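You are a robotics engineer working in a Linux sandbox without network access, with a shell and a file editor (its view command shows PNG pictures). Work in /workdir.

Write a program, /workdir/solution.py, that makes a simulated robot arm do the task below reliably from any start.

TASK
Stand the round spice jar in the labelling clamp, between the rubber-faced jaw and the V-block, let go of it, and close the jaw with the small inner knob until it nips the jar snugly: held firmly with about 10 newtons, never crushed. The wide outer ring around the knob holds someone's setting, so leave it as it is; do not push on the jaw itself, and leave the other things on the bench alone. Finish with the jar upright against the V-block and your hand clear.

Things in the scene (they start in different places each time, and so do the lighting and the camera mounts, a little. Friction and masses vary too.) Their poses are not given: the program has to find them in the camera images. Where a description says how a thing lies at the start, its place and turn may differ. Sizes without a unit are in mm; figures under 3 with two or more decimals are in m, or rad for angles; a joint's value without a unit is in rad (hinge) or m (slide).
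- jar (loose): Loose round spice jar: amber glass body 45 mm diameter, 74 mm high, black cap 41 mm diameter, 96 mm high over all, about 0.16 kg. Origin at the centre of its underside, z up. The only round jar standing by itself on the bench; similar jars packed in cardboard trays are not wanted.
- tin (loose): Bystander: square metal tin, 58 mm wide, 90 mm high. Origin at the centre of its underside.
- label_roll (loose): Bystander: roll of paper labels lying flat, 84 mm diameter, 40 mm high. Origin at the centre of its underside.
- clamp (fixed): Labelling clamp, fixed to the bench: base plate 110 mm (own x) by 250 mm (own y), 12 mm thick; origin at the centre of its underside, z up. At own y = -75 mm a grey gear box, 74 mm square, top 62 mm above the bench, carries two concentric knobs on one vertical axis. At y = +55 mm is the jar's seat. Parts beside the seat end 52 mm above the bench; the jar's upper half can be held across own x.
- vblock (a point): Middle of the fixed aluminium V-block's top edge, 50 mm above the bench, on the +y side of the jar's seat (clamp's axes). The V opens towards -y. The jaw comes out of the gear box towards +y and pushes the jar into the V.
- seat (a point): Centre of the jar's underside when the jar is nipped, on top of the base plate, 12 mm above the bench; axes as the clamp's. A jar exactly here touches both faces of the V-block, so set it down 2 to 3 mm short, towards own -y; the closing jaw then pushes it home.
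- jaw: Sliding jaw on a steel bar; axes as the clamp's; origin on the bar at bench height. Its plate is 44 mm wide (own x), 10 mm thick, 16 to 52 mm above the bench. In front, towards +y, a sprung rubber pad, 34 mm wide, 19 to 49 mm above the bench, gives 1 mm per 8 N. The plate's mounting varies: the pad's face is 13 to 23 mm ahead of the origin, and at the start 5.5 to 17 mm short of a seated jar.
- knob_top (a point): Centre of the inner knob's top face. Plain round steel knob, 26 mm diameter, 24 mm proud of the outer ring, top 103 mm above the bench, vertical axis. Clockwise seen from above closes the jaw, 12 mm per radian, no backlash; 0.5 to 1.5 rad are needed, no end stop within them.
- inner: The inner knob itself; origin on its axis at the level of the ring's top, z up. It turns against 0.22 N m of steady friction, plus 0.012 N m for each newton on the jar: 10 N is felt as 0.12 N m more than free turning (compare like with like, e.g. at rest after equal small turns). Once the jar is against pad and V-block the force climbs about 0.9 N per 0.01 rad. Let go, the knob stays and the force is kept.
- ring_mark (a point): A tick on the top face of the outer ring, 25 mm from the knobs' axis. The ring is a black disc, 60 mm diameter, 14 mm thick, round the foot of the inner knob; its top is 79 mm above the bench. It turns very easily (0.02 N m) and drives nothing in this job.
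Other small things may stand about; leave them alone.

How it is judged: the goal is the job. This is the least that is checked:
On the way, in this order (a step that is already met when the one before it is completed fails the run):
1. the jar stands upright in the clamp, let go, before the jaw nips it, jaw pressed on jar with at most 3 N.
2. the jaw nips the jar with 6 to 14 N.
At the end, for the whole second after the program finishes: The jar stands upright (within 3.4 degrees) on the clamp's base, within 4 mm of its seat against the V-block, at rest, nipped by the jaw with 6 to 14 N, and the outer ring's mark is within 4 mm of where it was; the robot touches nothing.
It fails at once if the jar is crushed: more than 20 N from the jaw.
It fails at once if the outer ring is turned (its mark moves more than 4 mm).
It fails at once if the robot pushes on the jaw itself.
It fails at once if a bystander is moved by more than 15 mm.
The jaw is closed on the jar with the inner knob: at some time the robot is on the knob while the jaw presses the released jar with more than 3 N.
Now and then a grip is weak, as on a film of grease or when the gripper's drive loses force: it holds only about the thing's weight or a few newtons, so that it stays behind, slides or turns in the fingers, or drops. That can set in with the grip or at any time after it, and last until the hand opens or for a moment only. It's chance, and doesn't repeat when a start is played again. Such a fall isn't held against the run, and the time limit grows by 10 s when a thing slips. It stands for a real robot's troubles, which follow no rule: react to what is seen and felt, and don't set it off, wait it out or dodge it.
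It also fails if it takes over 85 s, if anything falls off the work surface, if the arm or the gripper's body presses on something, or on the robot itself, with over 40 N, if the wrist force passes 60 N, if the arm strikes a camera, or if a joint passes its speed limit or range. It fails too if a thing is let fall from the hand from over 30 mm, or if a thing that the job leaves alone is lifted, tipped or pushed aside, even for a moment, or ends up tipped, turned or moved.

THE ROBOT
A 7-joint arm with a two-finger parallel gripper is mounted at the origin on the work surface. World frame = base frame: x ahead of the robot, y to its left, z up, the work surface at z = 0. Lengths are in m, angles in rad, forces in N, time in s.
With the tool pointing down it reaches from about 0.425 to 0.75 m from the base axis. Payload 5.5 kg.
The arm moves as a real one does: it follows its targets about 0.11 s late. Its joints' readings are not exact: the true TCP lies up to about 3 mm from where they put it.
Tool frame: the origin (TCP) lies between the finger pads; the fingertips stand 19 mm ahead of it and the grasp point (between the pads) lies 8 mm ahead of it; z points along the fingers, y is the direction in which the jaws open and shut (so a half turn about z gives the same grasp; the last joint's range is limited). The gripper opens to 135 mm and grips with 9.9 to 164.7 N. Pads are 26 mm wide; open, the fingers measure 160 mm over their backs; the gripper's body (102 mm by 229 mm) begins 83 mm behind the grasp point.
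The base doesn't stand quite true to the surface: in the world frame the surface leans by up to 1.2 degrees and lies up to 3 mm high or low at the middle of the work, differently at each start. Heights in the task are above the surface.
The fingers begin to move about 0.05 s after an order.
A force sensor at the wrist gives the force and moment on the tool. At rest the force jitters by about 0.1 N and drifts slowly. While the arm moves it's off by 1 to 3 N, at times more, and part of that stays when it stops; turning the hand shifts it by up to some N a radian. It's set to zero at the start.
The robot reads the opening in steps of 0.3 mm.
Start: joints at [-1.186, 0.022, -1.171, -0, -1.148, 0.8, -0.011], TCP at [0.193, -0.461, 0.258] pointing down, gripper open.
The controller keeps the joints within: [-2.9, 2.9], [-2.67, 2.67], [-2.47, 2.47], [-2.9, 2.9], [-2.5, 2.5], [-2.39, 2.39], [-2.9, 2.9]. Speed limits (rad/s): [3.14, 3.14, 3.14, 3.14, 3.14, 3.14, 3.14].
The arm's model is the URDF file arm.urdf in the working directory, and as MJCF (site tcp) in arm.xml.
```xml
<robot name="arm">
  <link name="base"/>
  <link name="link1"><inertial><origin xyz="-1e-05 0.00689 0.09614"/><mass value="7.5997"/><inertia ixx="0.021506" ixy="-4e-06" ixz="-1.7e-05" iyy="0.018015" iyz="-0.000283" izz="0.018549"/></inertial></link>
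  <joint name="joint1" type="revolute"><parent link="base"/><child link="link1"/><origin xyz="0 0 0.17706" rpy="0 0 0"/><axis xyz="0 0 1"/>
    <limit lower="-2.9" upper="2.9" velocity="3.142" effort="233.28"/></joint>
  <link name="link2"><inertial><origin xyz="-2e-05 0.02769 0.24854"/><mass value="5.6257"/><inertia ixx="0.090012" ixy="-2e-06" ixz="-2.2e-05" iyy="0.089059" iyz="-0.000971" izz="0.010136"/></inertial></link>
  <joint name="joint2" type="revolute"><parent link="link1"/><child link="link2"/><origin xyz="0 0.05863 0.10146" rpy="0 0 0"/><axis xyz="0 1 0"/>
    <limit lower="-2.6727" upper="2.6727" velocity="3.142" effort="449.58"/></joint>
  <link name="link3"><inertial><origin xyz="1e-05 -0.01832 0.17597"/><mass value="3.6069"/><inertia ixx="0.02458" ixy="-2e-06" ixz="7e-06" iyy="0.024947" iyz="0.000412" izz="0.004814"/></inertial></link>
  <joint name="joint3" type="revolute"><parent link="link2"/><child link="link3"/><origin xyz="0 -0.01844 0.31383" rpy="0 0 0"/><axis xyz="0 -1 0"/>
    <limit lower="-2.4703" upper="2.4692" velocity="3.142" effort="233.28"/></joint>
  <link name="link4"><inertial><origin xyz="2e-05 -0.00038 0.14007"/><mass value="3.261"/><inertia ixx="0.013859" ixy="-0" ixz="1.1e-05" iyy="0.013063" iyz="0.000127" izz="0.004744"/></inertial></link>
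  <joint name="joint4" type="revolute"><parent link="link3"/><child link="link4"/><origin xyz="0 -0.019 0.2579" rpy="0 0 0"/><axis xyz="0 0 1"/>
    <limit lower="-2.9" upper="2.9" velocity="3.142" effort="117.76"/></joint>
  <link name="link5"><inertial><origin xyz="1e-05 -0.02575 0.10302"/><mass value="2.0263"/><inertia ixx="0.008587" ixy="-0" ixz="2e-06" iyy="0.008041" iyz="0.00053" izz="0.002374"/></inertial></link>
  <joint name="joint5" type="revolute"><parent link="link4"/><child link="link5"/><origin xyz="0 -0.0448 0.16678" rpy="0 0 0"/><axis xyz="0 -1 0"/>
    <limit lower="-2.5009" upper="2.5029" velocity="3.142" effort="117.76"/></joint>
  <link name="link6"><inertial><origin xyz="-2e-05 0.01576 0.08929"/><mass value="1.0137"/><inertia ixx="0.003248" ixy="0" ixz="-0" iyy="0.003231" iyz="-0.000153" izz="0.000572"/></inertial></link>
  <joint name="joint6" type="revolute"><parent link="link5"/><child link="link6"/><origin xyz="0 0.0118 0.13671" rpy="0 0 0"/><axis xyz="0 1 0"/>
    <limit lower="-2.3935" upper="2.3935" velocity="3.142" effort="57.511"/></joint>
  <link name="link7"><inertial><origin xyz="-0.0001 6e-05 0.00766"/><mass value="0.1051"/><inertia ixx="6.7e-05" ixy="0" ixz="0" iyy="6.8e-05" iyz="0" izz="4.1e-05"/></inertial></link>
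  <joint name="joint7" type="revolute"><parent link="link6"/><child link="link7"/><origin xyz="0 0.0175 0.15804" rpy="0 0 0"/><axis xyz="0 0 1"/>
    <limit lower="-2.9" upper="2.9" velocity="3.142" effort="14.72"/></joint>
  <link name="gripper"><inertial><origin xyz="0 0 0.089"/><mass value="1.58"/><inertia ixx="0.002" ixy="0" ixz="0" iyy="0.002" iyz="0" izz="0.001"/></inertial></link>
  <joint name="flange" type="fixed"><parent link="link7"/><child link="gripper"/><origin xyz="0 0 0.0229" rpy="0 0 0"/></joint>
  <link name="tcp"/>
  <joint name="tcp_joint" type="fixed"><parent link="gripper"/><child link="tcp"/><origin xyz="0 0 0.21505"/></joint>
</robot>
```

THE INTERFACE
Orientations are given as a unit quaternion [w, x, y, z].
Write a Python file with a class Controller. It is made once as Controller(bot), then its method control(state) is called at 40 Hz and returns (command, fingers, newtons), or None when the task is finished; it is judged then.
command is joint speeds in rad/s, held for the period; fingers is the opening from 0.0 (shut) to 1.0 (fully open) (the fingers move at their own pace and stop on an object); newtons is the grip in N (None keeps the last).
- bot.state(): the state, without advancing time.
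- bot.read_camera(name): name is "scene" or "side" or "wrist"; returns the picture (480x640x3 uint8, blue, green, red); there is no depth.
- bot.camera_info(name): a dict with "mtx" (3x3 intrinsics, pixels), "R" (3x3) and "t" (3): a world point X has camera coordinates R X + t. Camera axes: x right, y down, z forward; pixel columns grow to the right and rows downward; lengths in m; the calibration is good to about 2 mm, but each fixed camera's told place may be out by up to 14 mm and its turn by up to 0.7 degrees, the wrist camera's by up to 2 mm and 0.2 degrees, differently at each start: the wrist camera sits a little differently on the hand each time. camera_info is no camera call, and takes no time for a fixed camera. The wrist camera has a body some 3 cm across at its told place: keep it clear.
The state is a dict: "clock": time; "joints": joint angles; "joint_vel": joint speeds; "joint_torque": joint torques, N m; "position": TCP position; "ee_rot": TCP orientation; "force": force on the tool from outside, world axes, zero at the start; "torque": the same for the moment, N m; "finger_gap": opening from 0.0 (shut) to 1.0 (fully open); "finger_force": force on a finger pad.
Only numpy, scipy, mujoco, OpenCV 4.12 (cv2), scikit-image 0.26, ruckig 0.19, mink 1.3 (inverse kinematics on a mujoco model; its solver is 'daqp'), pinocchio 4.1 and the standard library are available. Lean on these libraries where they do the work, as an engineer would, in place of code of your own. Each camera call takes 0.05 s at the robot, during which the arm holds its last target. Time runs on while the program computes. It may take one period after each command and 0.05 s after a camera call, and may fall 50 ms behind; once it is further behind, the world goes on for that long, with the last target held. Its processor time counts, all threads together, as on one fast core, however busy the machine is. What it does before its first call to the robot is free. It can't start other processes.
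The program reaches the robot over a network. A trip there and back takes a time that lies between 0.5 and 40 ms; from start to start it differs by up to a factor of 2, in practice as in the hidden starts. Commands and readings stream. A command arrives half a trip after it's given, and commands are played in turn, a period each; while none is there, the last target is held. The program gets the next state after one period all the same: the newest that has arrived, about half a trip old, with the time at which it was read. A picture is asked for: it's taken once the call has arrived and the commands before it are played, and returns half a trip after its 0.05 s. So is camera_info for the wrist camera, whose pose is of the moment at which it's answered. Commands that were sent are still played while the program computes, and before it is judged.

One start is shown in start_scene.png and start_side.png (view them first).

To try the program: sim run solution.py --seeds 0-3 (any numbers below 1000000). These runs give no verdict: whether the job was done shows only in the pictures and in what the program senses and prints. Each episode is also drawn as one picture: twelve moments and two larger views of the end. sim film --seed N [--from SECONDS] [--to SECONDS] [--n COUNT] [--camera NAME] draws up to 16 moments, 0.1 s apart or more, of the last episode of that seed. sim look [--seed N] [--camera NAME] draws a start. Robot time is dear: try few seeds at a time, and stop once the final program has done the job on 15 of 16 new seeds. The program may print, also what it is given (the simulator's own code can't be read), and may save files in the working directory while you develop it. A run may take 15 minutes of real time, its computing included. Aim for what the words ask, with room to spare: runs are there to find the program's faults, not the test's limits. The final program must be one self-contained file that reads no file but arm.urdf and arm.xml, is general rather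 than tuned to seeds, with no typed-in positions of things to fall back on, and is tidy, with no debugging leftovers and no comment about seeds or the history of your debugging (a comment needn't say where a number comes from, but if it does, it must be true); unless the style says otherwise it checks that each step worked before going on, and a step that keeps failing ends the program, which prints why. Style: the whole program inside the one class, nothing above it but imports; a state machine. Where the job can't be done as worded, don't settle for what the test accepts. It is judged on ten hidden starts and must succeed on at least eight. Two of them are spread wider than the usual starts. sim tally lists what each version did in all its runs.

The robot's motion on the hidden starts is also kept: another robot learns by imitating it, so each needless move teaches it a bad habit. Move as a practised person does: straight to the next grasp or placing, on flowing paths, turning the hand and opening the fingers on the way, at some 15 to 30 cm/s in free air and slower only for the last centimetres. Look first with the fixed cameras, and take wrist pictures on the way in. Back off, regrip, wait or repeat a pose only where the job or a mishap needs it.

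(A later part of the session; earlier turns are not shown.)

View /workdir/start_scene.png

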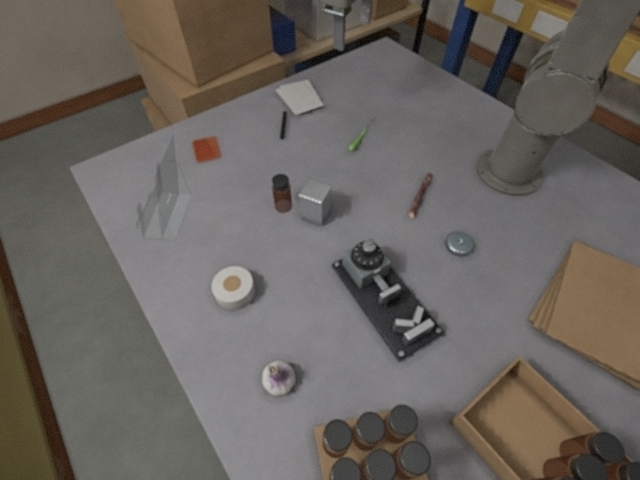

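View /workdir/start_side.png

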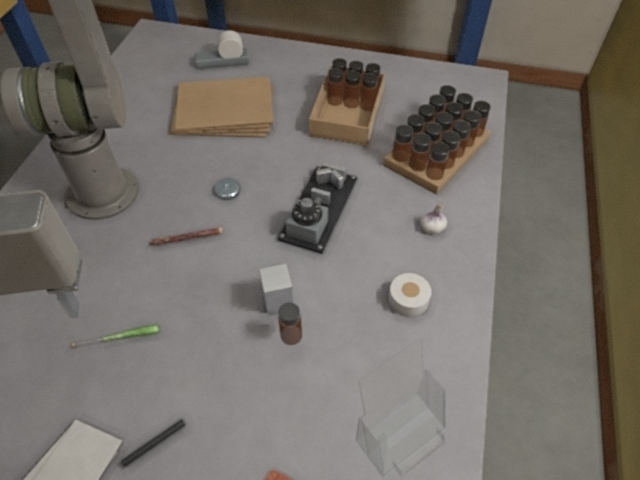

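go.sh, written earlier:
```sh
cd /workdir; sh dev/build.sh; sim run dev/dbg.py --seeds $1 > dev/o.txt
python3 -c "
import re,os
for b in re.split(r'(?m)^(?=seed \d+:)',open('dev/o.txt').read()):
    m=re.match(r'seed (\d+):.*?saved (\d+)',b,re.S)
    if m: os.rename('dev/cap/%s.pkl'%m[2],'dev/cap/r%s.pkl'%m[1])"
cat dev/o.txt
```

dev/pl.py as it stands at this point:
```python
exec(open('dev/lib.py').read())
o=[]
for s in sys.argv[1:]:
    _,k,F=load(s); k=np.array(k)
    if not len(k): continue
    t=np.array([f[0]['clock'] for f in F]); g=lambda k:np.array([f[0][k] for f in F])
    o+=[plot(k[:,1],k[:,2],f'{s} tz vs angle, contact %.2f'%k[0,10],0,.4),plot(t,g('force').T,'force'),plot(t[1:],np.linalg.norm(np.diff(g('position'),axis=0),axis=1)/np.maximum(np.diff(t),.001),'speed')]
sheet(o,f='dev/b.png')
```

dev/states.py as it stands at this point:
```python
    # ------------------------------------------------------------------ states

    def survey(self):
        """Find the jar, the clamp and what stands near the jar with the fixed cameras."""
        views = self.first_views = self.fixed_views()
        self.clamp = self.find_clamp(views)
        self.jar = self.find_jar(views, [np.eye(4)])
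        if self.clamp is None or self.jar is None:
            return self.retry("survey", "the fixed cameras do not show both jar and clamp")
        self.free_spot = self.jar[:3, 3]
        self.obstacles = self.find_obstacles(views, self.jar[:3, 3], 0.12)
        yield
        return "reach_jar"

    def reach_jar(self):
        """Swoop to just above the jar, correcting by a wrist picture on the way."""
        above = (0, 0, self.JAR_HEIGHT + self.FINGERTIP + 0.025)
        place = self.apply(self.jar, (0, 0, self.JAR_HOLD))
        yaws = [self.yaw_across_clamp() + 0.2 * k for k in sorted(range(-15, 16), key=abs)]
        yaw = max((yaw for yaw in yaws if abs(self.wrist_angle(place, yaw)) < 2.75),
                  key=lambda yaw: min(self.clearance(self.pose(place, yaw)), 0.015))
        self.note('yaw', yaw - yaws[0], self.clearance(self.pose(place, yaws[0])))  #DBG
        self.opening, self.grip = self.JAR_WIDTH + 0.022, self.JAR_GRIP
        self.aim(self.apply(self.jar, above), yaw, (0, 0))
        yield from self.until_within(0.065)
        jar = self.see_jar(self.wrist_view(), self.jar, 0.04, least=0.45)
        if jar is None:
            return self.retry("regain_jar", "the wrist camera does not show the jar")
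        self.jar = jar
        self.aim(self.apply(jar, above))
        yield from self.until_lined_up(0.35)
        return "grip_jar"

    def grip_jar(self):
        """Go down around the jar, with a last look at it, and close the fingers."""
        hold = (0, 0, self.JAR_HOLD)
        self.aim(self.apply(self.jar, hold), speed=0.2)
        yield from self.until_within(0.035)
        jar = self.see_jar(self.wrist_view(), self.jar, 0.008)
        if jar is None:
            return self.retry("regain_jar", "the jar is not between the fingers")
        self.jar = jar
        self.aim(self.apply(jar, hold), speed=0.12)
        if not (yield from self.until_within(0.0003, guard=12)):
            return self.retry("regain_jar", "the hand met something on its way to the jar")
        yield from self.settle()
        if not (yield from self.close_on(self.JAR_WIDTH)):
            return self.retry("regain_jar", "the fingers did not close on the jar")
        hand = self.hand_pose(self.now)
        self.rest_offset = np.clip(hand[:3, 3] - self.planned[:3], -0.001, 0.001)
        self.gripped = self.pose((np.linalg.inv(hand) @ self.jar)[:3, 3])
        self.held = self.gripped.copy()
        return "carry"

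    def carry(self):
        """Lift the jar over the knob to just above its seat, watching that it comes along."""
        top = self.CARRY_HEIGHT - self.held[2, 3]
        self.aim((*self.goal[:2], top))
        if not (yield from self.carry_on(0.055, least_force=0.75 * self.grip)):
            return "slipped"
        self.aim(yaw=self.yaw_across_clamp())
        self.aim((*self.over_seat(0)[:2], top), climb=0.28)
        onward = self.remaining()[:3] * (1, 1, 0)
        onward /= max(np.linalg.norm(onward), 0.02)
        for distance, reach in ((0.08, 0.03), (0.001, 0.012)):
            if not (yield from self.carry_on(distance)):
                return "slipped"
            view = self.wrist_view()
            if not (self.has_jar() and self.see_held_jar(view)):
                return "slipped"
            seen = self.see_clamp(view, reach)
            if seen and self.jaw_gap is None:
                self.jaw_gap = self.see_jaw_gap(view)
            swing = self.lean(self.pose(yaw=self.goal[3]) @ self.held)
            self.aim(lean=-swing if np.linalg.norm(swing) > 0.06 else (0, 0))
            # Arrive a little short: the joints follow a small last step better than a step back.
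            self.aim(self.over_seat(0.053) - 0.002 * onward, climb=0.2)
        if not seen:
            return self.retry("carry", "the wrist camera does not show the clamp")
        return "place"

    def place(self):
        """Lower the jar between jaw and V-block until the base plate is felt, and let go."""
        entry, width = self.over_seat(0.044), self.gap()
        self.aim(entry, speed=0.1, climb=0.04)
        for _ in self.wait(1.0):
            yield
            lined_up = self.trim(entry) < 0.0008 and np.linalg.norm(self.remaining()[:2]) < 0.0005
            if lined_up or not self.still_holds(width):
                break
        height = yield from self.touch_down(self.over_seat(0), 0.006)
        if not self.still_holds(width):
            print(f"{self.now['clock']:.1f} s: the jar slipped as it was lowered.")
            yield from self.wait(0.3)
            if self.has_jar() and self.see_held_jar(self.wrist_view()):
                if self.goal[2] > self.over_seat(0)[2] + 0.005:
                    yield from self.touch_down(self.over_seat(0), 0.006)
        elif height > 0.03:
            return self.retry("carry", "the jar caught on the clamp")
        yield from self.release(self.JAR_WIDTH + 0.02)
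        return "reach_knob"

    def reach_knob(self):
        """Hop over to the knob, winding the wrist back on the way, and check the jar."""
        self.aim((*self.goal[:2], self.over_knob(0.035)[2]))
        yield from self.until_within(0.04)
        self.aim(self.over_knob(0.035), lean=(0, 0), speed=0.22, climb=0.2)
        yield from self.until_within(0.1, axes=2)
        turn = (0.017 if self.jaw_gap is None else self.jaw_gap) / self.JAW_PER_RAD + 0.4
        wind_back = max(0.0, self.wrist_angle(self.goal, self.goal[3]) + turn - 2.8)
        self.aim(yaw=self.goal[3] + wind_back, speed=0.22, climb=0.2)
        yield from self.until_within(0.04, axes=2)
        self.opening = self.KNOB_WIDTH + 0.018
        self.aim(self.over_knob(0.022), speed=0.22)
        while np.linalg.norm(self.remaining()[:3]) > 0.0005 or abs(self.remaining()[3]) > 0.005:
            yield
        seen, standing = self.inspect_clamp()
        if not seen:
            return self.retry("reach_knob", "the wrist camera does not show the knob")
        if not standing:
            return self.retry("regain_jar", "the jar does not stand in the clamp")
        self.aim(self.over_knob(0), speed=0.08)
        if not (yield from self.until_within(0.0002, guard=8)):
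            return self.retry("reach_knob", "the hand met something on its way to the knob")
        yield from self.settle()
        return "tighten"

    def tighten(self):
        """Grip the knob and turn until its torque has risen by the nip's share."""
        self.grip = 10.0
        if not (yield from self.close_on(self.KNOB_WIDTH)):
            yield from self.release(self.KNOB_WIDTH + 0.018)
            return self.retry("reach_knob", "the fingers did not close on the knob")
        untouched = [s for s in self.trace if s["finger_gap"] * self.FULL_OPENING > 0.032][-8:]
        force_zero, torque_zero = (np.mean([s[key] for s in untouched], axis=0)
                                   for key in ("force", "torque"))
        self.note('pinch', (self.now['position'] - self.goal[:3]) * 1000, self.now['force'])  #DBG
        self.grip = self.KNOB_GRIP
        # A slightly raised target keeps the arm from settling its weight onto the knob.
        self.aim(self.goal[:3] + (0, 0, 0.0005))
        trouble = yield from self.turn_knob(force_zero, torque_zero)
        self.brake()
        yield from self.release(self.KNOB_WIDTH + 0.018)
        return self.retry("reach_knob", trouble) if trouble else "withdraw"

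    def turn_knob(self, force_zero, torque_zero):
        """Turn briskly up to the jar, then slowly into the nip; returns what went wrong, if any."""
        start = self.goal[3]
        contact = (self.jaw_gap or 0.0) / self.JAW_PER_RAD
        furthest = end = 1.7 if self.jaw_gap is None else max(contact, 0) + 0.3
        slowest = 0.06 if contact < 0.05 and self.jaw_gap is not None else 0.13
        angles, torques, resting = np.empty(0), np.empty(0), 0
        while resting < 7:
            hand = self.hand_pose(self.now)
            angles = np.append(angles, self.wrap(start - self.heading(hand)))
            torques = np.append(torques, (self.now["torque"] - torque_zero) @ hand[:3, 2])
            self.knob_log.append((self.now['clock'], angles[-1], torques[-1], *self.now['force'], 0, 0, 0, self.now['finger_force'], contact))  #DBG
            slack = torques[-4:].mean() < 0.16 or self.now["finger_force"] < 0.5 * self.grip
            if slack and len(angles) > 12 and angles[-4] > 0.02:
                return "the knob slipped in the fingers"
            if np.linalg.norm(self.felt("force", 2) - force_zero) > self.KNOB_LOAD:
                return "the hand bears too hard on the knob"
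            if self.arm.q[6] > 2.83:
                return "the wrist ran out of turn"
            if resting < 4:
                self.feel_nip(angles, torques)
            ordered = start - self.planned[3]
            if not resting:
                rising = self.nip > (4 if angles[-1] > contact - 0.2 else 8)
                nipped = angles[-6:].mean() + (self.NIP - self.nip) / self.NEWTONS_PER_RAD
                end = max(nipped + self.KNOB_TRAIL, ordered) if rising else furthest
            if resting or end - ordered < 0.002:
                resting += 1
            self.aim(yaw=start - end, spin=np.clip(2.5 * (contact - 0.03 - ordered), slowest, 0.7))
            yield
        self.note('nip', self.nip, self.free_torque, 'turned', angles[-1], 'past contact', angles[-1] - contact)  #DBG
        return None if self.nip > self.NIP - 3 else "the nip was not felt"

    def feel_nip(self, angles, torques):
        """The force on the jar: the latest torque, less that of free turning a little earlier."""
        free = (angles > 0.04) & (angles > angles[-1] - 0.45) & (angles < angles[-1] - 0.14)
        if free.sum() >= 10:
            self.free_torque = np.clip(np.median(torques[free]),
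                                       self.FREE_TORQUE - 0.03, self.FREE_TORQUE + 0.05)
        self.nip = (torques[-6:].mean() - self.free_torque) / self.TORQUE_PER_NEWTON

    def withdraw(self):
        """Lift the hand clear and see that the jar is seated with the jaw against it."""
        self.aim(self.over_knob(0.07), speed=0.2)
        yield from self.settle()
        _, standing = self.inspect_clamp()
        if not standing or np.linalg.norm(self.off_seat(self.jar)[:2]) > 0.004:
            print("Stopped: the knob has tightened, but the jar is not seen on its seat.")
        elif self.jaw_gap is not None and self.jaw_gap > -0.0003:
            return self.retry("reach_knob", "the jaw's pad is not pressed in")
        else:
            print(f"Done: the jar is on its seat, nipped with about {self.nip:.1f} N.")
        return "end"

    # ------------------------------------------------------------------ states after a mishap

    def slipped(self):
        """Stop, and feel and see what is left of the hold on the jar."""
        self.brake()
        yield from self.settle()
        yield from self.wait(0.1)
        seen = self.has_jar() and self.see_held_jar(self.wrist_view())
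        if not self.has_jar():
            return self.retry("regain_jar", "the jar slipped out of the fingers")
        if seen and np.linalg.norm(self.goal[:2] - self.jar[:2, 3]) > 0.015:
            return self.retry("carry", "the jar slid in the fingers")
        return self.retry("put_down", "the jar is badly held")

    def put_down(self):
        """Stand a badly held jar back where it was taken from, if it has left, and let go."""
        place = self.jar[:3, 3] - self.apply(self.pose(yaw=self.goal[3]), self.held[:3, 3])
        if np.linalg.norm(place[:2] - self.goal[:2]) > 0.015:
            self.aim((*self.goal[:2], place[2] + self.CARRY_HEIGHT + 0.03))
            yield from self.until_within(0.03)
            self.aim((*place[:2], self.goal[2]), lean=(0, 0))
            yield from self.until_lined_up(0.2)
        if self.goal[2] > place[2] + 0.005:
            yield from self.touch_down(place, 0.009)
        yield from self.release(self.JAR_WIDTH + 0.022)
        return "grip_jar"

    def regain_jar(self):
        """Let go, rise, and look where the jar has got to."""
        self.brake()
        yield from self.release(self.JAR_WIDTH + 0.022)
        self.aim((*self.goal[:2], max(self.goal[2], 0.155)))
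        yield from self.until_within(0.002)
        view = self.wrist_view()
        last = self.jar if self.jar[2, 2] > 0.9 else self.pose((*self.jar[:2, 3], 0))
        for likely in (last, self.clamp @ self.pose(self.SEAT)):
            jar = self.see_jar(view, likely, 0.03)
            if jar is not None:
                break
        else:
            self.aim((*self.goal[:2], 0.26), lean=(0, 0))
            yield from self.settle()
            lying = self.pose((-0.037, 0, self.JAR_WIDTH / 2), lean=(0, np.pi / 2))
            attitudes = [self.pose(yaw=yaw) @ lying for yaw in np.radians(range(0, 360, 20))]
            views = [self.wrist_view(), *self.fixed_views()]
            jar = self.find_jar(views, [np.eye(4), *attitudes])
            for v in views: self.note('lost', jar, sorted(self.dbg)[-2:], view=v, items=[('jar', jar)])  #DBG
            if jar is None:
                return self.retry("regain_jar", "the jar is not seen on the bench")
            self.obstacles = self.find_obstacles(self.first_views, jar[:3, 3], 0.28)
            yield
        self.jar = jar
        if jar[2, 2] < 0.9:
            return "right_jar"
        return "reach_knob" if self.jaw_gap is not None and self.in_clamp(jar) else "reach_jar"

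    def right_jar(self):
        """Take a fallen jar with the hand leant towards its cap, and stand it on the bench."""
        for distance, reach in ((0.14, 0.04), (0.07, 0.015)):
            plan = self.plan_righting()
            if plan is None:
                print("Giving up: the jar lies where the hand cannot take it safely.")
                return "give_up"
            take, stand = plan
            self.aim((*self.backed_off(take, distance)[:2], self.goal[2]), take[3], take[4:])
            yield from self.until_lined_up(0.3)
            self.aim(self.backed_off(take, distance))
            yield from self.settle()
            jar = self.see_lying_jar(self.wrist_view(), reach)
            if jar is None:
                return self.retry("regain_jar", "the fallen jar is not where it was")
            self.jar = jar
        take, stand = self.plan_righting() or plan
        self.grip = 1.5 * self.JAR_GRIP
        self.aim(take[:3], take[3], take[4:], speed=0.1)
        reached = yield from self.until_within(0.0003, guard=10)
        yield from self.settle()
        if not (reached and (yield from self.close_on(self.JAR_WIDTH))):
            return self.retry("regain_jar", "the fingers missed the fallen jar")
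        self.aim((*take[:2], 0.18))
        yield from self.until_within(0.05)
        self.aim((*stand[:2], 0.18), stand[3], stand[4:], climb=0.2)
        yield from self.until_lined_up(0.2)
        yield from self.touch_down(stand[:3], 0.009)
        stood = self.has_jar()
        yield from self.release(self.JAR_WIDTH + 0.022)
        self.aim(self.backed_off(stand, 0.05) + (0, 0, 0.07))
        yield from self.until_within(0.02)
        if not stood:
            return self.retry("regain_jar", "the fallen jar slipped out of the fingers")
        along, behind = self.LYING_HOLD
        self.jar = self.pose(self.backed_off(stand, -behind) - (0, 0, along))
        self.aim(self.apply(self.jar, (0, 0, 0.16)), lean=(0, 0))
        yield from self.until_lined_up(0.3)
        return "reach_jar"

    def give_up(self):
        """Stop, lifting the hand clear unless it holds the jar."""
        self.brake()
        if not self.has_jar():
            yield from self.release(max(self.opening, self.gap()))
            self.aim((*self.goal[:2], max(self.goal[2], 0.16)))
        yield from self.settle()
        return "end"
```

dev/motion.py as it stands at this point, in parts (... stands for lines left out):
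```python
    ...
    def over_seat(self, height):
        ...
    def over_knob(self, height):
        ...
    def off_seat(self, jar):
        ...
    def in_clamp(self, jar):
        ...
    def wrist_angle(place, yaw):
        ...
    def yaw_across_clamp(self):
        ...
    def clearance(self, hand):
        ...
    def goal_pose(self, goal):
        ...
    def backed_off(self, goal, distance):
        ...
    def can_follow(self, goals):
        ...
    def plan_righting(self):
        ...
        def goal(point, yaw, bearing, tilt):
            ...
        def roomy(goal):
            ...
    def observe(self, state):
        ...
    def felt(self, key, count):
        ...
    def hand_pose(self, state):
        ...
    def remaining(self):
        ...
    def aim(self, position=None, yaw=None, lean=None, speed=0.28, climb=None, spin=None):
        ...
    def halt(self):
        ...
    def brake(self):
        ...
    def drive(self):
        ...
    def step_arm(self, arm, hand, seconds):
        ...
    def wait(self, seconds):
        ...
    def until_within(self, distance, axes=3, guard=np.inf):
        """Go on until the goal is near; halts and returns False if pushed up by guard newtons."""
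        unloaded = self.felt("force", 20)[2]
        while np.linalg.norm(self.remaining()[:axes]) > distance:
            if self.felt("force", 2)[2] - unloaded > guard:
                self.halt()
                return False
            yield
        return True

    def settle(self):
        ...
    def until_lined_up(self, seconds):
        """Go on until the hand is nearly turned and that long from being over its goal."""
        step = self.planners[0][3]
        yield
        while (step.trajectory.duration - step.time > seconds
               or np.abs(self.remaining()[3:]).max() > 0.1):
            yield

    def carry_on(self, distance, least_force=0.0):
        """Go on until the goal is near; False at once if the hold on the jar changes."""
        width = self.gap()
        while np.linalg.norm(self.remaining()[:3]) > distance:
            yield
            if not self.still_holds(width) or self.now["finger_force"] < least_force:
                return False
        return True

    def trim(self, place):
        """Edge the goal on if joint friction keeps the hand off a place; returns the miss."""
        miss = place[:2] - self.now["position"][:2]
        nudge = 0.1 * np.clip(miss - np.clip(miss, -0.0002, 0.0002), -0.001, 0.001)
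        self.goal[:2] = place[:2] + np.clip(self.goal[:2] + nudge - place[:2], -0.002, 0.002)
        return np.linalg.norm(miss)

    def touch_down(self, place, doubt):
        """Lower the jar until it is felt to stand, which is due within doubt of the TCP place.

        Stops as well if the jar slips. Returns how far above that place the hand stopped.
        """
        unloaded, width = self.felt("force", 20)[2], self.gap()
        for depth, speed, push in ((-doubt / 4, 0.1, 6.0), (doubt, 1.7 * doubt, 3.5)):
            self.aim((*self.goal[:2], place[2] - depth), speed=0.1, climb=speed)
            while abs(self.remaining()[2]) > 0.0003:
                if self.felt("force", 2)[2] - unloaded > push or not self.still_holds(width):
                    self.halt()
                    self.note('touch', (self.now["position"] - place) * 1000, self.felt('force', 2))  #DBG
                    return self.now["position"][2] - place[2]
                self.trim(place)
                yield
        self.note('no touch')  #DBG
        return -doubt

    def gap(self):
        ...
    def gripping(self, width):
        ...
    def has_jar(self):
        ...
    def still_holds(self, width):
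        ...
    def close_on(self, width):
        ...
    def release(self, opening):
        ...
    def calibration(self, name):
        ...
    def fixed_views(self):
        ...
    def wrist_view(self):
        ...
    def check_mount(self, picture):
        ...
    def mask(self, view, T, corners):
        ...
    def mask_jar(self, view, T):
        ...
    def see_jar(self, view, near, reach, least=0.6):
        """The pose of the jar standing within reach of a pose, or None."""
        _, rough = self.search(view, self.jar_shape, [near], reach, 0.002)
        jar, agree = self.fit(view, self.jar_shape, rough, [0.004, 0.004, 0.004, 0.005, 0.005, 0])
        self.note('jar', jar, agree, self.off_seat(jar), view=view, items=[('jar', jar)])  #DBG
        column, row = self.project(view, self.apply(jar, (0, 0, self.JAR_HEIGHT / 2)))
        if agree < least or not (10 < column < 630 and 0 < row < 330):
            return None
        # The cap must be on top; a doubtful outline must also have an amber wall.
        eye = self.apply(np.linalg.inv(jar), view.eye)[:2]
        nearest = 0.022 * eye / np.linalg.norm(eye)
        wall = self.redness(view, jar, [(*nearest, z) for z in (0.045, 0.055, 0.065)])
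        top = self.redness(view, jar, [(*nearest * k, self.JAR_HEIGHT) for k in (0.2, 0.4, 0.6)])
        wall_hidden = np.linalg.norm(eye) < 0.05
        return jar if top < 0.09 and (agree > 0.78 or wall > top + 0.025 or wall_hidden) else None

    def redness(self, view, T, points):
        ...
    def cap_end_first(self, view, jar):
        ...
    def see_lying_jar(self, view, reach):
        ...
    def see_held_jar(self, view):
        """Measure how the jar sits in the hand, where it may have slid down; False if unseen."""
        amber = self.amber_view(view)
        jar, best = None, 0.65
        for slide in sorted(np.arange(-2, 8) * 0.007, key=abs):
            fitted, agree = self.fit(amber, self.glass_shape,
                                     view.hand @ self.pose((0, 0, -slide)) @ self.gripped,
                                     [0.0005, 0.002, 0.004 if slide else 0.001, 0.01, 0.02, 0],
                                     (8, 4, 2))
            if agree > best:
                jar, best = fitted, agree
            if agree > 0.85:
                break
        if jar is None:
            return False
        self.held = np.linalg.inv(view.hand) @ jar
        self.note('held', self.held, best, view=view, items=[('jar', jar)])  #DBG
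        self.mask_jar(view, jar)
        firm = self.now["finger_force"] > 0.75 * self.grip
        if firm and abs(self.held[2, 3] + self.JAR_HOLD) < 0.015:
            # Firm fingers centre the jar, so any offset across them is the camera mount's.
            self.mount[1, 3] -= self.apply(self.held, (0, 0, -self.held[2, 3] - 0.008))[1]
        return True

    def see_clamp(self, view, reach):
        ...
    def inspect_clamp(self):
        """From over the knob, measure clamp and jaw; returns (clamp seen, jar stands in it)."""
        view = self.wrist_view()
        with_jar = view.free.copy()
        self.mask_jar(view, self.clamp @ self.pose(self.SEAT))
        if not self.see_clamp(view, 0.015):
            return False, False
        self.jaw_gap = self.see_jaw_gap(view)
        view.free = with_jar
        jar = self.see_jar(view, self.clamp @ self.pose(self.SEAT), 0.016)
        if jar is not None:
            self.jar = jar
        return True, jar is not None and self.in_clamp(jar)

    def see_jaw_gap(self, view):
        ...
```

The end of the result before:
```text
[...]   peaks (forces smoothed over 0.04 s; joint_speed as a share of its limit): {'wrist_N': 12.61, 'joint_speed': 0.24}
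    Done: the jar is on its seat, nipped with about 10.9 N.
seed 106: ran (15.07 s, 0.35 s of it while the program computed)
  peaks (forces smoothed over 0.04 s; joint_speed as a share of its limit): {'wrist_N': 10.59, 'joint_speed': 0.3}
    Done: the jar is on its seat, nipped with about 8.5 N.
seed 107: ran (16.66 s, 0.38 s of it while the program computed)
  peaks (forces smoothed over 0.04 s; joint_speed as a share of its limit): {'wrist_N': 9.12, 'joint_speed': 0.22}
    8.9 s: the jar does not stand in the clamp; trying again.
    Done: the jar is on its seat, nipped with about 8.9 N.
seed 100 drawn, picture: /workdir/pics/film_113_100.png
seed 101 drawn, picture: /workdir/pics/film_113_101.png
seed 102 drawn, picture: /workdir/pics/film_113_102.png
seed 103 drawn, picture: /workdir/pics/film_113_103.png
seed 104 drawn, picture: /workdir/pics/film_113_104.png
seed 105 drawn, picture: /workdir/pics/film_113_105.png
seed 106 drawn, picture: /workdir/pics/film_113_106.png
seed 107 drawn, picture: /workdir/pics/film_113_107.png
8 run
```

```bash
cd /workdir; sh dev/go.sh 100,107 | grep -v -e drawn -e pinch -e state; python3 - <<'E'
exec(open('dev/lib.py').read())
np.set_printoptions(precision=1,linewidth=200)
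N,k,F=load(100); H={n[1]:n for n in N if n[0]=='held'}; n=[n for n in N if n[0]=='clamp' and n[1] in H][1]; h=H[n[1]]; held=np.linalg.inv(h[6])@h[7][0][1]; c.clamp=n[7][0][1]
for f in [f for f in F if -.2<f[0]['clock']-n[1]<1.3][::3]:
    print('  %.2f'%(f[0]['clock']-n[1]),c.off_seat(c.goal_pose(f[1])@held)*1e3,c.off_seat(c.hand_pose(f[0])@held)*1e3,c.clamp[:3,:3].T@f[0]['force'])
j=[n for n in load(107)[0] if n[0]=='jar'][2]; p=c.project(view(j),c.apply(j[7][0][1],(0,0,.06)))*4
sheet([draw(view(h),n[7]+h[7],k=4)[440:1400,940:1600],draw(view(N[1]),N[1][7],k=4)[440:1400,940:1600],cv2.getRectSubPix(draw(view(j),j[7],k=4),(660,960),tuple(p.tolist()))])
E
```

View /workdir/dev/a.png

```text
seed 100: ran (23.62 s, 3.85 s of it while the program computed)
  peaks (forces smoothed over 0.04 s; joint_speed as a share of its limit): {'wrist_N': 26.61, 'joint_speed': 0.42}
  printed:
    0.55 yaw 0.0 0.034
    2.53 mount row 361.396
    2.53 jar <[ 608.2 -109.8   -0.1] y0.000 l[-0.002 -0.001]> 0.8056 [ 0.1163 -0.2081 -0.0121]
    3.12 jar <[ 605.6 -110.    -2.8] y-0.000 l[-0.003  0.009]> 0.8829 [ 0.1139 -0.2092 -0.0148]
    5.31 held <[ -0.7   1.2 -65.4] y-0.000 l[ 0.007 -0.008]> 1.0
    5.31 clamp <[565.9  89.9  -3.1] y-0.425 l[-0.004 -0.005]> 0.6825 [0.5886 0.1401 0.0088] [0.5344 0.0221 0.1   ]
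    5.31 jaw 0.0102 0.9
    6.03 held <[ -0.7   0.5 -65.4] y0.000 l[ 0.008 -0.008]> 0.9429
    6.03 clamp <[564.9  86.5  -3.7] y-0.418 l[0.004 0.005]> 0.8679 [0.5873 0.1367 0.0084] [0.535  0.0176 0.0992]
    7.40 touch [ 5.3021 -0.4914 37.2152] [-2.3028 -1.3295  9.91  ]
    7.4 s: the jar caught on the clamp; trying again.
    8.4 s: the jar is badly held; trying again.
    11.94 touch [0.4947 1.1809 0.6204] [-0.366   1.2837  3.2684]
    12.15 jar <[ 609.9 -106.8   -2.4] y-0.000 l[-0.005  0.016]> 0.7222 [ 0.1197 -0.2133 -0.0097]
    14.23 held <[ -0.7   0.9 -72.2] y0.000 l[ 0.01  -0.016]> 0.8158
    14.23 clamp <[566.   88.8   2.4] y-0.423 l[0.    0.005]> 0.7104 [0.5887 0.1389 0.0143] [0.5358 0.0203 0.1055]
    14.93 held <[ -0.8   0.7 -72. ] y0.000 l[ 0.01  -0.016]> 0.7027
    14.93 clamp <[565.1  86.5  -1.1] y-0.417 l[-0.001  0.011]> 0.8585 [0.5876 0.1368 0.0106] [0.5359 0.018  0.1023]
    15.70 touch [ 0.7528  0.3638 28.6633] [-2.5808 -1.35    8.227 ]
    16.99 clamp <[565.9  86.3  -0.7] y-0.417 l[0.009 0.009]> 0.7862 [0.5883 0.1365 0.0116] [0.5365 0.0168 0.102 ]
    16.99 jaw 0.0108 0.95
    16.99 jar <[572.6 124.4  12.6] y-0.417 l[0.01  0.008]> 0.4245 [-0.0094 -0.0174  0.001 ]
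    17.0 s: the jar does not stand in the clamp; trying again.
    17.62 jar <[576.4 -75.9  -4.2] y-0.000 l[-0.006  0.016]> 0.3448 [ 0.0753 -0.1991 -0.014 ]
    17.62 jar <[563.6 159.4   9. ] y-0.417 l[0.009 0.008]> 0.3846 [-0.0319  0.0109 -0.003 ]
    18.71 lost <[571.   87.3  22.5] y1.047 l[-1.36   0.785]> [(0.45, [0.77, 0.26]), (0.48, [0.56, 0.14])]
    18.71 lost <[571.   87.3  22.5] y1.047 l[-1.36   0.785]> [(0.45, [0.77, 0.26]), (0.48, [0.56, 0.14])]
    18.71 lost <[571.   87.3  22.5] y1.047 l[-1.36   0.785]> [(0.45, [0.77, 0.26]), (0.48, [0.56, 0.14])]
    Giving up: the jar lies where the hand cannot take it safely.
    saved 1799219232335944342
seed 107: ran (16.78 s, 0.5 s of it while the program computed)
  peaks (forces smoothed over 0.04 s; joint_speed as a share of its limit): {'wrist_N': 9.12, 'joint_speed': 0.22}
  printed:
    0.52 yaw 0.0 0.0499
    2.41 mount row 354.626
    2.41 jar <[ 633.  -224.4   -0.2] y0.000 l[-0.003 -0.001]> 0.9732 [ 0.0924 -0.3445 -0.0122]
    3.02 jar <[ 632.7 -224.8    0.1] y-0.000 l[-0.007  0.005]> 0.9273 [ 0.092  -0.3447 -0.0119]
    5.55 held <[  0.7   0.4 -66.2] y0.000 l[ 0.007 -0.005]> 0.9722
    5.55 clamp <[479.9  49.1  -0.7] y0.209 l[0.005 0.001]> 0.8405 [0.4685 0.1028 0.0116] [ 0.4955 -0.0248  0.1019]
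    5.55 jaw 0.0084 0.95
    6.24 held <[  0.7   0.5 -66.1] y0.000 l[ 0.007 -0.004]> 0.9722
    6.24 clamp <[477.6  50.8  -3.1] y0.210 l[-0.002  0.007]> 0.8519 [0.4662 0.1047 0.0089] [ 0.4939 -0.0223  0.1   ]
    7.44 touch [-0.2014 -0.3212  1.5939] [0.4548 0.5626 3.1051]
    8.88 clamp <[478.3  51.3  -2. ] y0.209 l[0.001 0.009]> 0.8519 [0.467  0.105  0.0101] [ 0.4947 -0.0222  0.1008]
    8.88 jaw 0.008 0.9
    8.88 jar <[467.4 106.8   6.5] y0.209 l[0.004 0.009]> 0.5876 [ 0.0008  0.0016 -0.0036]
    8.9 s: the jar does not stand in the clamp; trying again.
    9.51 jar <[ 602.7 -254.8    0.1] y-0.000 l[-0.007  0.005]> 0.0 [ 0.0582 -0.3801 -0.0086]
    9.51 jar <[468.4 102.2   8.9] y0.209 l[0.001 0.008]> 0.8125 [ 0.0008 -0.0031 -0.0011]
    10.05 clamp <[478.4  50.8  -2. ] y0.210 l[0.004 0.008]> 0.8298 [0.467  0.1046 0.0104] [ 0.4949 -0.023   0.1006]
    10.05 jaw 0.0079 0.95
    10.05 jar <[467.6 102.4   9.6] y0.210 l[0.003 0.012]> 0.8211 [ 0.0001 -0.0022 -0.0008]
    14.43 nip 8.3721 0.2134 turned 0.8192 past contact 0.1575
    15.41 clamp <[478.9  51.5  -1.4] y0.207 l[0.006 0.005]> 0.8261 [0.4677 0.1052 0.0109] [ 0.4948 -0.0225  0.1011]
    15.41 jaw -0.0016 1.0
    15.41 jar <[467.5 105.5  10.9] y0.207 l[0.006 0.005]> 0.8333 [-0.0001  0.0003 -0.    ]
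    Done: the jar is on its seat, nipped with about 8.4 N.
    saved 1799219218049230393
2 run
  -0.19 [ 0.7 -1.6 58.9] [ 2.9 -7.1 82. ] [ 0.1  0.7 -1.4]
  -0.12 [ 0.7 -1.5 54.4] [ 1.  -3.1 68.8] [ 0.6  2.  -3.6]
  0.02 [ 0.7 -1.7 53.4] [ 0.4 -1.7 56. ] [-0.4 -0.1 -2. ]
  0.10 [ 0.1 -3.2 53.2] [ 0.7 -1.5 54.8] [-0.2 -0.1 -1.2]
  0.17 [-0.3 -4.4 51.5] [ 0.6 -1.6 53.7] [-0.2  0.6 -0.8]
  0.25 [-0.4 -4.8 48.5] [-0.2 -2.2 51.2] [-0.4  0.5 -1. ]
  0.32 [-0.3 -5.1 45.6] [-1.  -2.8 48.1] [-0.1 -0.  -1.3]
  0.40 [-0.1 -5.2 44.1] [-1.6 -3.3 45.1] [-0.8 -0.1 -1.6]
  0.47 [ 0.3 -5.3 44. ] [-2.  -3.6 42.7] [-0.8  0.5 -1.8]
  0.55 [ 0.6 -5.3 44. ] [-1.6 -4.  42.2] [-0.4 -0.  -1.7]
  0.62 [ 0.9 -5.2 44. ] [-0.9 -4.5 42.8] [-0.3  0.2 -1.1]
  0.70 [ 1.1 -5.  44. ] [-0.5 -4.9 43. ] [ 0.1  0.2 -1.6]
  0.77 [ 1.1 -4.7 44. ] [-0.3 -5.2 43. ] [-0.4 -0.1 -1.8]
  0.85 [ 1.1 -4.3 44. ] [-0.2 -5.4 43. ] [-0.3  0.  -1.8]
  0.92 [ 1.2 -4.  44. ] [-0.  -5.2 43. ] [-0.5  0.  -1.7]
  1.00 [ 1.1 -3.7 44. ] [ 0.5 -4.9 43.1] [-0.1  0.  -1.6]
  1.07 [ 0.9 -3.3 42.9] [ 0.7 -4.8 43.2] [-0.5 -0.2 -2.4]
  1.15 [ 0.8 -3.1 38.6] [ 1.1 -4.4 43.7] [ 0.1 -0.  -1.3]
  1.22 [ 0.5 -2.9 31.5] [ 1.6 -4.1 43.8] [-0.8 -0.8 -1.8]
  1.30 [ 0.1 -2.9 24. ] [ 4.3 -2.1 42.7] [ 0.1 -0.  -0. ]
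```

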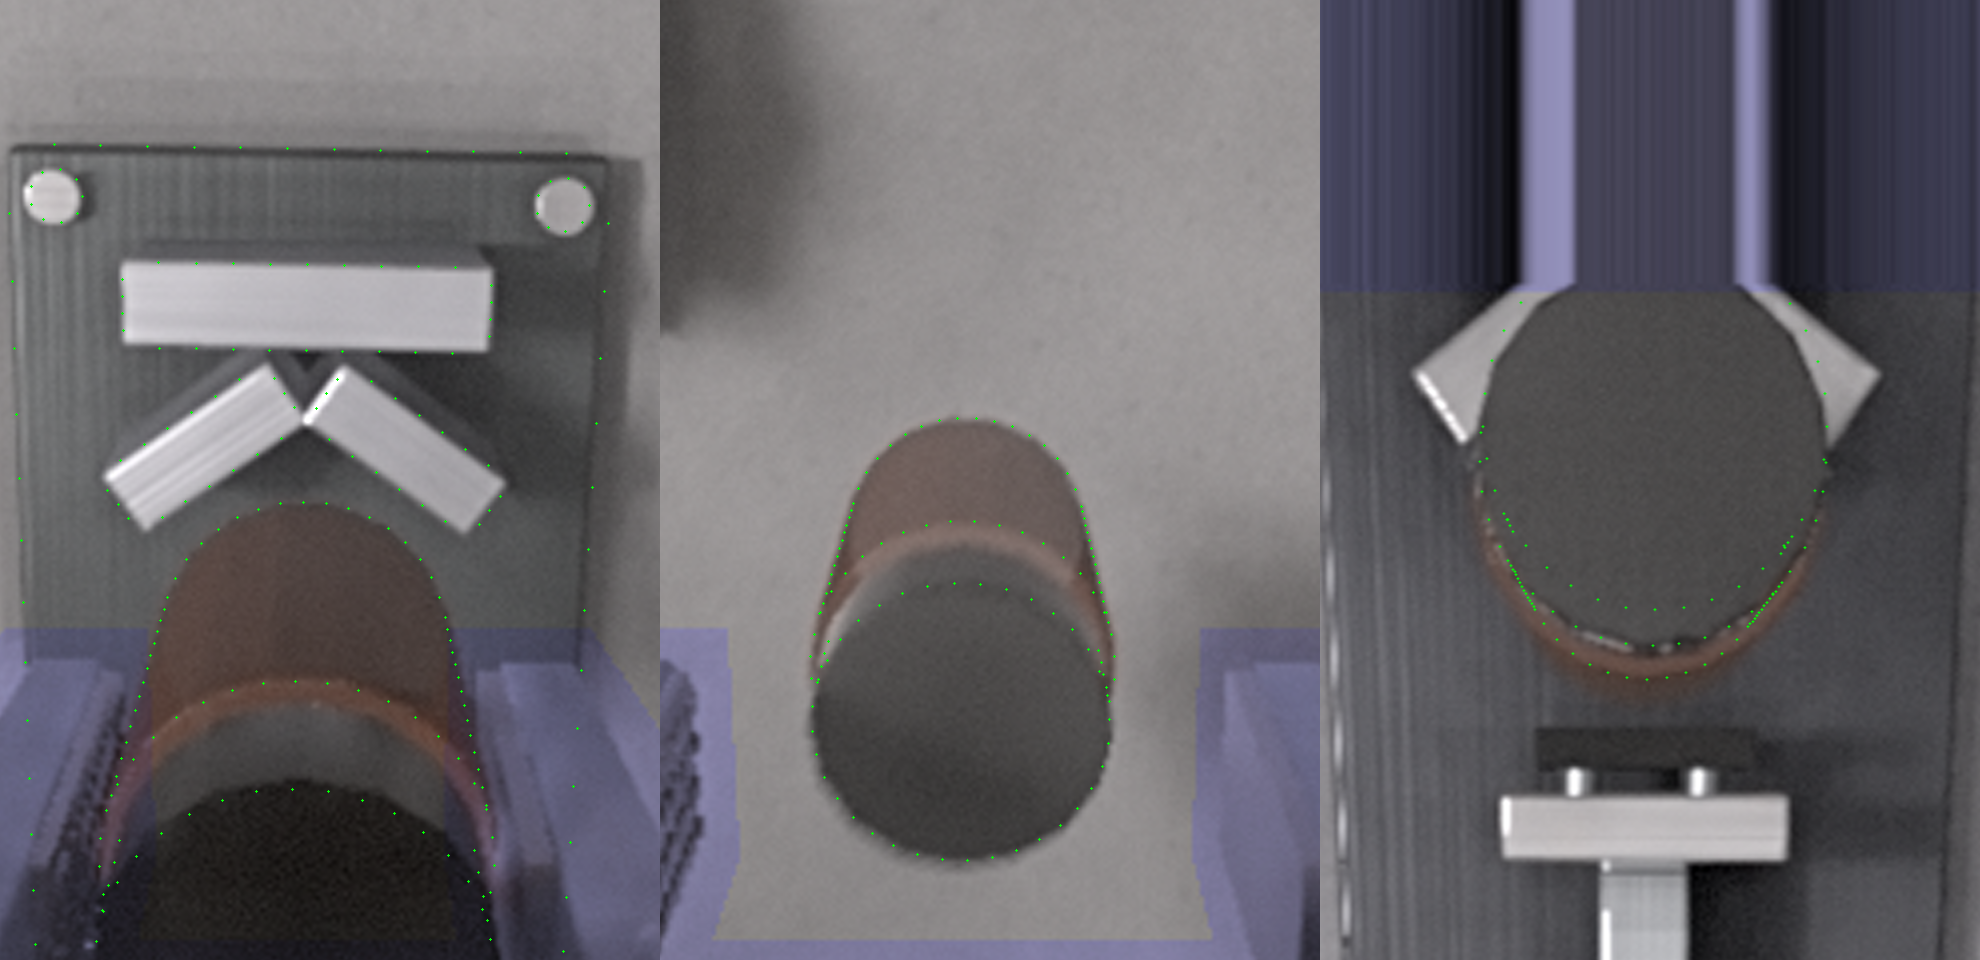

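```bash
cd /workdir; python3 - <<'E'
exec(open('dev/ed.py').read())
f='dev/states.py'
between(f,"        for distance, reach in ((0.08, 0.03)","    def reach_knob",'''        # Keep sinking, and arrive a little short: joints that stop or reverse stick for a moment.
        for distance, reach, short in ((0.08, 0.03, 0.004), (0.0005, 0.012, 0.0)):
            if not (yield from self.carry_on(distance, axes=2)):
                return "slipped"
            view = self.wrist_view()
            if not (self.has_jar() and self.see_held_jar(view)):
                return "slipped"
            seen = self.see_clamp(view, reach)
            if seen and self.jaw_gap is None:
                self.jaw_gap = self.see_jaw_gap(view)
            swing = self.lean(self.pose(yaw=self.goal[3]) @ self.held)
            self.aim(lean=-swing if np.linalg.norm(swing) > 0.06 else (0, 0))
            self.aim(self.over_seat(0.045) - short * onward, climb=0.06)
        if not seen:
            return self.retry("carry", "the wrist camera does not show the clamp")
        return "place" if (yield from self.carry_on(0.018)) else "slipped"

    def place(self):
        """Lower the jar between jaw and V-block until the base plate is felt, and let go."""
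        width = self.gap()
        height = yield from self.touch_down(self.over_seat(0), 0.006)
        if height > 0.006:
            yield from self.wait(0.3)
            slid = not self.still_holds(width)
            if self.has_jar():
                self.see_held_jar(self.wrist_view())
            if self.has_jar() and self.goal[2] > self.over_seat(0)[2] + 0.008:
                if slid:
                    return self.retry("place", "the jar slid as it was lowered")
                return self.retry("carry", "the jar caught on the clamp")
            print(f"{self.now['clock']:.1f} s: the jar slipped down into the clamp.")
        yield from self.release(self.JAR_WIDTH + 0.02)
        return "reach_knob"

''')
sub(f,'''        yield from self.release(self.JAR_WIDTH + 0.022)
        return "grip_jar"''','''        yield from self.release(self.JAR_WIDTH + 0.022)
        yield from self.wait(0.3)       # the jar may rock
        return "grip_jar"''')
f='dev/motion.py'
sub(f,"def carry_on(self, distance, least_force","def carry_on(self, distance, axes=3, least_force")
sub(f,"        while np.linalg.norm(self.remaining()[:3]) > distance:\n            yield\n            if not self.still","        while np.linalg.norm(self.remaining()[:axes]) > distance:\n            yield\n            if not self.still")
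between(f,"    def trim","    def touch_down","")
sub(f,"                self.trim(place)\n",'''                # Aim past the place by part of what joint friction keeps the hand off it.
                miss = place[:2] - self.now["position"][:2]
                self.goal[:2] = place[:2] + np.clip(0.6 * miss, -0.001, 0.001)
''')
sub(f,"(-doubt / 4, 0.1, 6.0)","(-doubt / 4, 0.08, 6.0)")
sub(f,"        jar, agree = self.fit(view, self.jar_shape, rough, [0.004, 0.004, 0.004, 0.005, 0.005, 0])\n",'''        jar, agree = max((self.fit(view, self.jar_shape, T, [0.004, 0.004, 0.004, 0.005, 0.005, 0])
                          for T in (rough, near)), key=lambda result: result[1])
''')
sub(f,"self.see_jar(view, self.clamp @ self.pose(self.SEAT), 0.016)","self.see_jar(view, self.clamp @ self.pose(self.SEAT - (0, 0.002, 0)), 0.016)")
between(f,"        for slide in sorted","        if jar is None:\n            return False",'''        guesses = [(0, 0.0005, 0.001), (0, 0.003, 0.001)]       # slide, doubt in x, doubt in z
        guesses += [(0.007 * k, 0.0005, 0.004) for k in range(-2, 8) if k]
        for slide, across, down in guesses:
            fitted, agree = self.fit(amber, self.glass_shape,
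                                     view.hand @ self.pose((0, 0, -slide)) @ self.gripped,
                                     [across, 0.002, down, 0.01, 0.02, 0], (8, 4, 2))
            if agree > best:
                jar, best = fitted, agree
            if agree > 0.9:
                break
''')
E
cat > dev/t4.py <<'E'
exec(open('dev/lib.py').read())
np.set_printoptions(precision=1,linewidth=200)
for s in sys.argv[1:]:
    N,k,F=load(s); H={n[1]:n for n in N if n[0]=='held'}; C=[n for n in N if n[0]=='clamp']; n=[n for n in C if n[1] in H][-1]; h=H[n[1]]; held=np.linalg.inv(h[6])@h[7][0][1]; c.clamp=n[7][0][1]
    P=np.array([c.off_seat(c.hand_pose(f[0])@held)*1e3 for f in F if 0<f[0]['clock']-n[1]<1.6])
    r=[x for x in C if x[1]>n[1]][0]; c.clamp=r[7][0][1]; j=[x for x in N if x[0]=='jar' and x[1]==r[1]][0]
    print(s,'pic',P[0],*[f'{z}:{P[np.argmax(P[:,2]<z),:2]}' for z in (60,50,40,30,15,4)],'seen',c.off_seat(j[7][0][1])*1e3)
E
sh dev/go.sh 100,107,11,7,20,21 | grep -e seed -e peaks -e ' s: ' -e Done -e Giv -e Stop -e Error | grep -v drawn; python3 dev/t4.py 100 107 11 7 20 21
```

```text
seed 100: ran (15.96 s, 0.53 s of it while the program computed)
  peaks (forces smoothed over 0.04 s; joint_speed as a share of its limit): {'wrist_N': 9.6, 'joint_speed': 0.42}
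    Done: the jar is on its seat, nipped with about 9.0 N.
seed 107: ran (16.15 s, 0.54 s of it while the program computed)
  peaks (forces smoothed over 0.04 s; joint_speed as a share of its limit): {'wrist_N': 12.67, 'joint_speed': 0.22}
    Done: the jar is on its seat, nipped with about 9.1 N.
seed 11: ran (18.52 s, 0.6 s of it while the program computed)
  peaks (forces smoothed over 0.04 s; joint_speed as a share of its limit): {'wrist_N': 39.51, 'joint_speed': 0.49}
    11.6 s: the hand bears too hard on the knob; trying again.
    Done: the jar is on its seat, nipped with about 8.9 N.
seed 7: ran (16.14 s, 0.61 s of it while the program computed)
  peaks (forces smoothed over 0.04 s; joint_speed as a share of its limit): {'wrist_N': 9.7, 'joint_speed': 0.31}
    Done: the jar is on its seat, nipped with about 9.0 N.
seed 20: ran (18.32 s, 0.48 s of it while the program computed)
  peaks (forces smoothed over 0.04 s; joint_speed as a share of its limit): {'wrist_N': 11.78, 'joint_speed': 0.41}
    3.9 s: the jar is badly held; trying again.
    Done: the jar is on its seat, nipped with about 9.9 N.
seed 21: ran (15.61 s, 0.46 s of it while the program computed)
  peaks (forces smoothed over 0.04 s; joint_speed as a share of its limit): {'wrist_N': 12.97, 'joint_speed': 0.43}
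    Done: the jar is on its seat, nipped with about 10.5 N.
100 pic [  2.4  -5.5 100.2] 60:[ 0.4 -3.3] 50:[ 0.2 -3.4] 40:[ 0.2 -3.4] 30:[ 0.2 -3.4] 15:[ 0.2 -3.4] 4:[ 0.1 -3.4] seen [ 0.2 -1.  -0.6]
107 pic [  3.1 -11.5  99. ] 60:[ 0.2 -3.6] 50:[ 0.3 -3.6] 40:[ 1.4 -3.6] 30:[ 0.6 -3.5] 15:[ 0.5 -3.5] 4:[ 0.3 -3.4] seen [ 0.5 -1.1 -0.8]
11 pic [  0.7 -10.  101.2] 60:[ 0.8 -2.6] 50:[ 0.8 -2.5] 40:[ 0.5 -2.6] 30:[ 0.5 -2.5] 15:[ 0.4 -2.6] 4:[ 0.1 -2.7] seen [ 0.2  0.1 -0.5]
7 pic [-0.3 -9.7 94.1] 60:[ 0.5 -2.1] 50:[ 0.5 -2. ] 40:[ 0.3 -2.2] 30:[ 0.4 -2.3] 15:[ 0.3 -2.5] 4:[ 0.1 -2.7] seen [ 1.3 -2.2  1. ]
20 pic [-4.3 -9.2 97.8] 60:[ 0.6 -3.6] 50:[ 0.4 -3.5] 40:[ 0.4 -3.4] 30:[ 0.4 -3.4] 15:[ 0.4 -3.2] 4:[ 0.2 -3.2] seen [-0.2 -1.   0.5]
21 pic [ -2.2 -11.9  97.6] 60:[-0.1 -3.6] 50:[-0.6 -3.9] 40:[-0.  -3.6] 30:[-0.1 -3.6] 15:[ 0.2 -3.5] 4:[ 0.1 -3.5] seen [ 0.9 -2.6  0.3]
```

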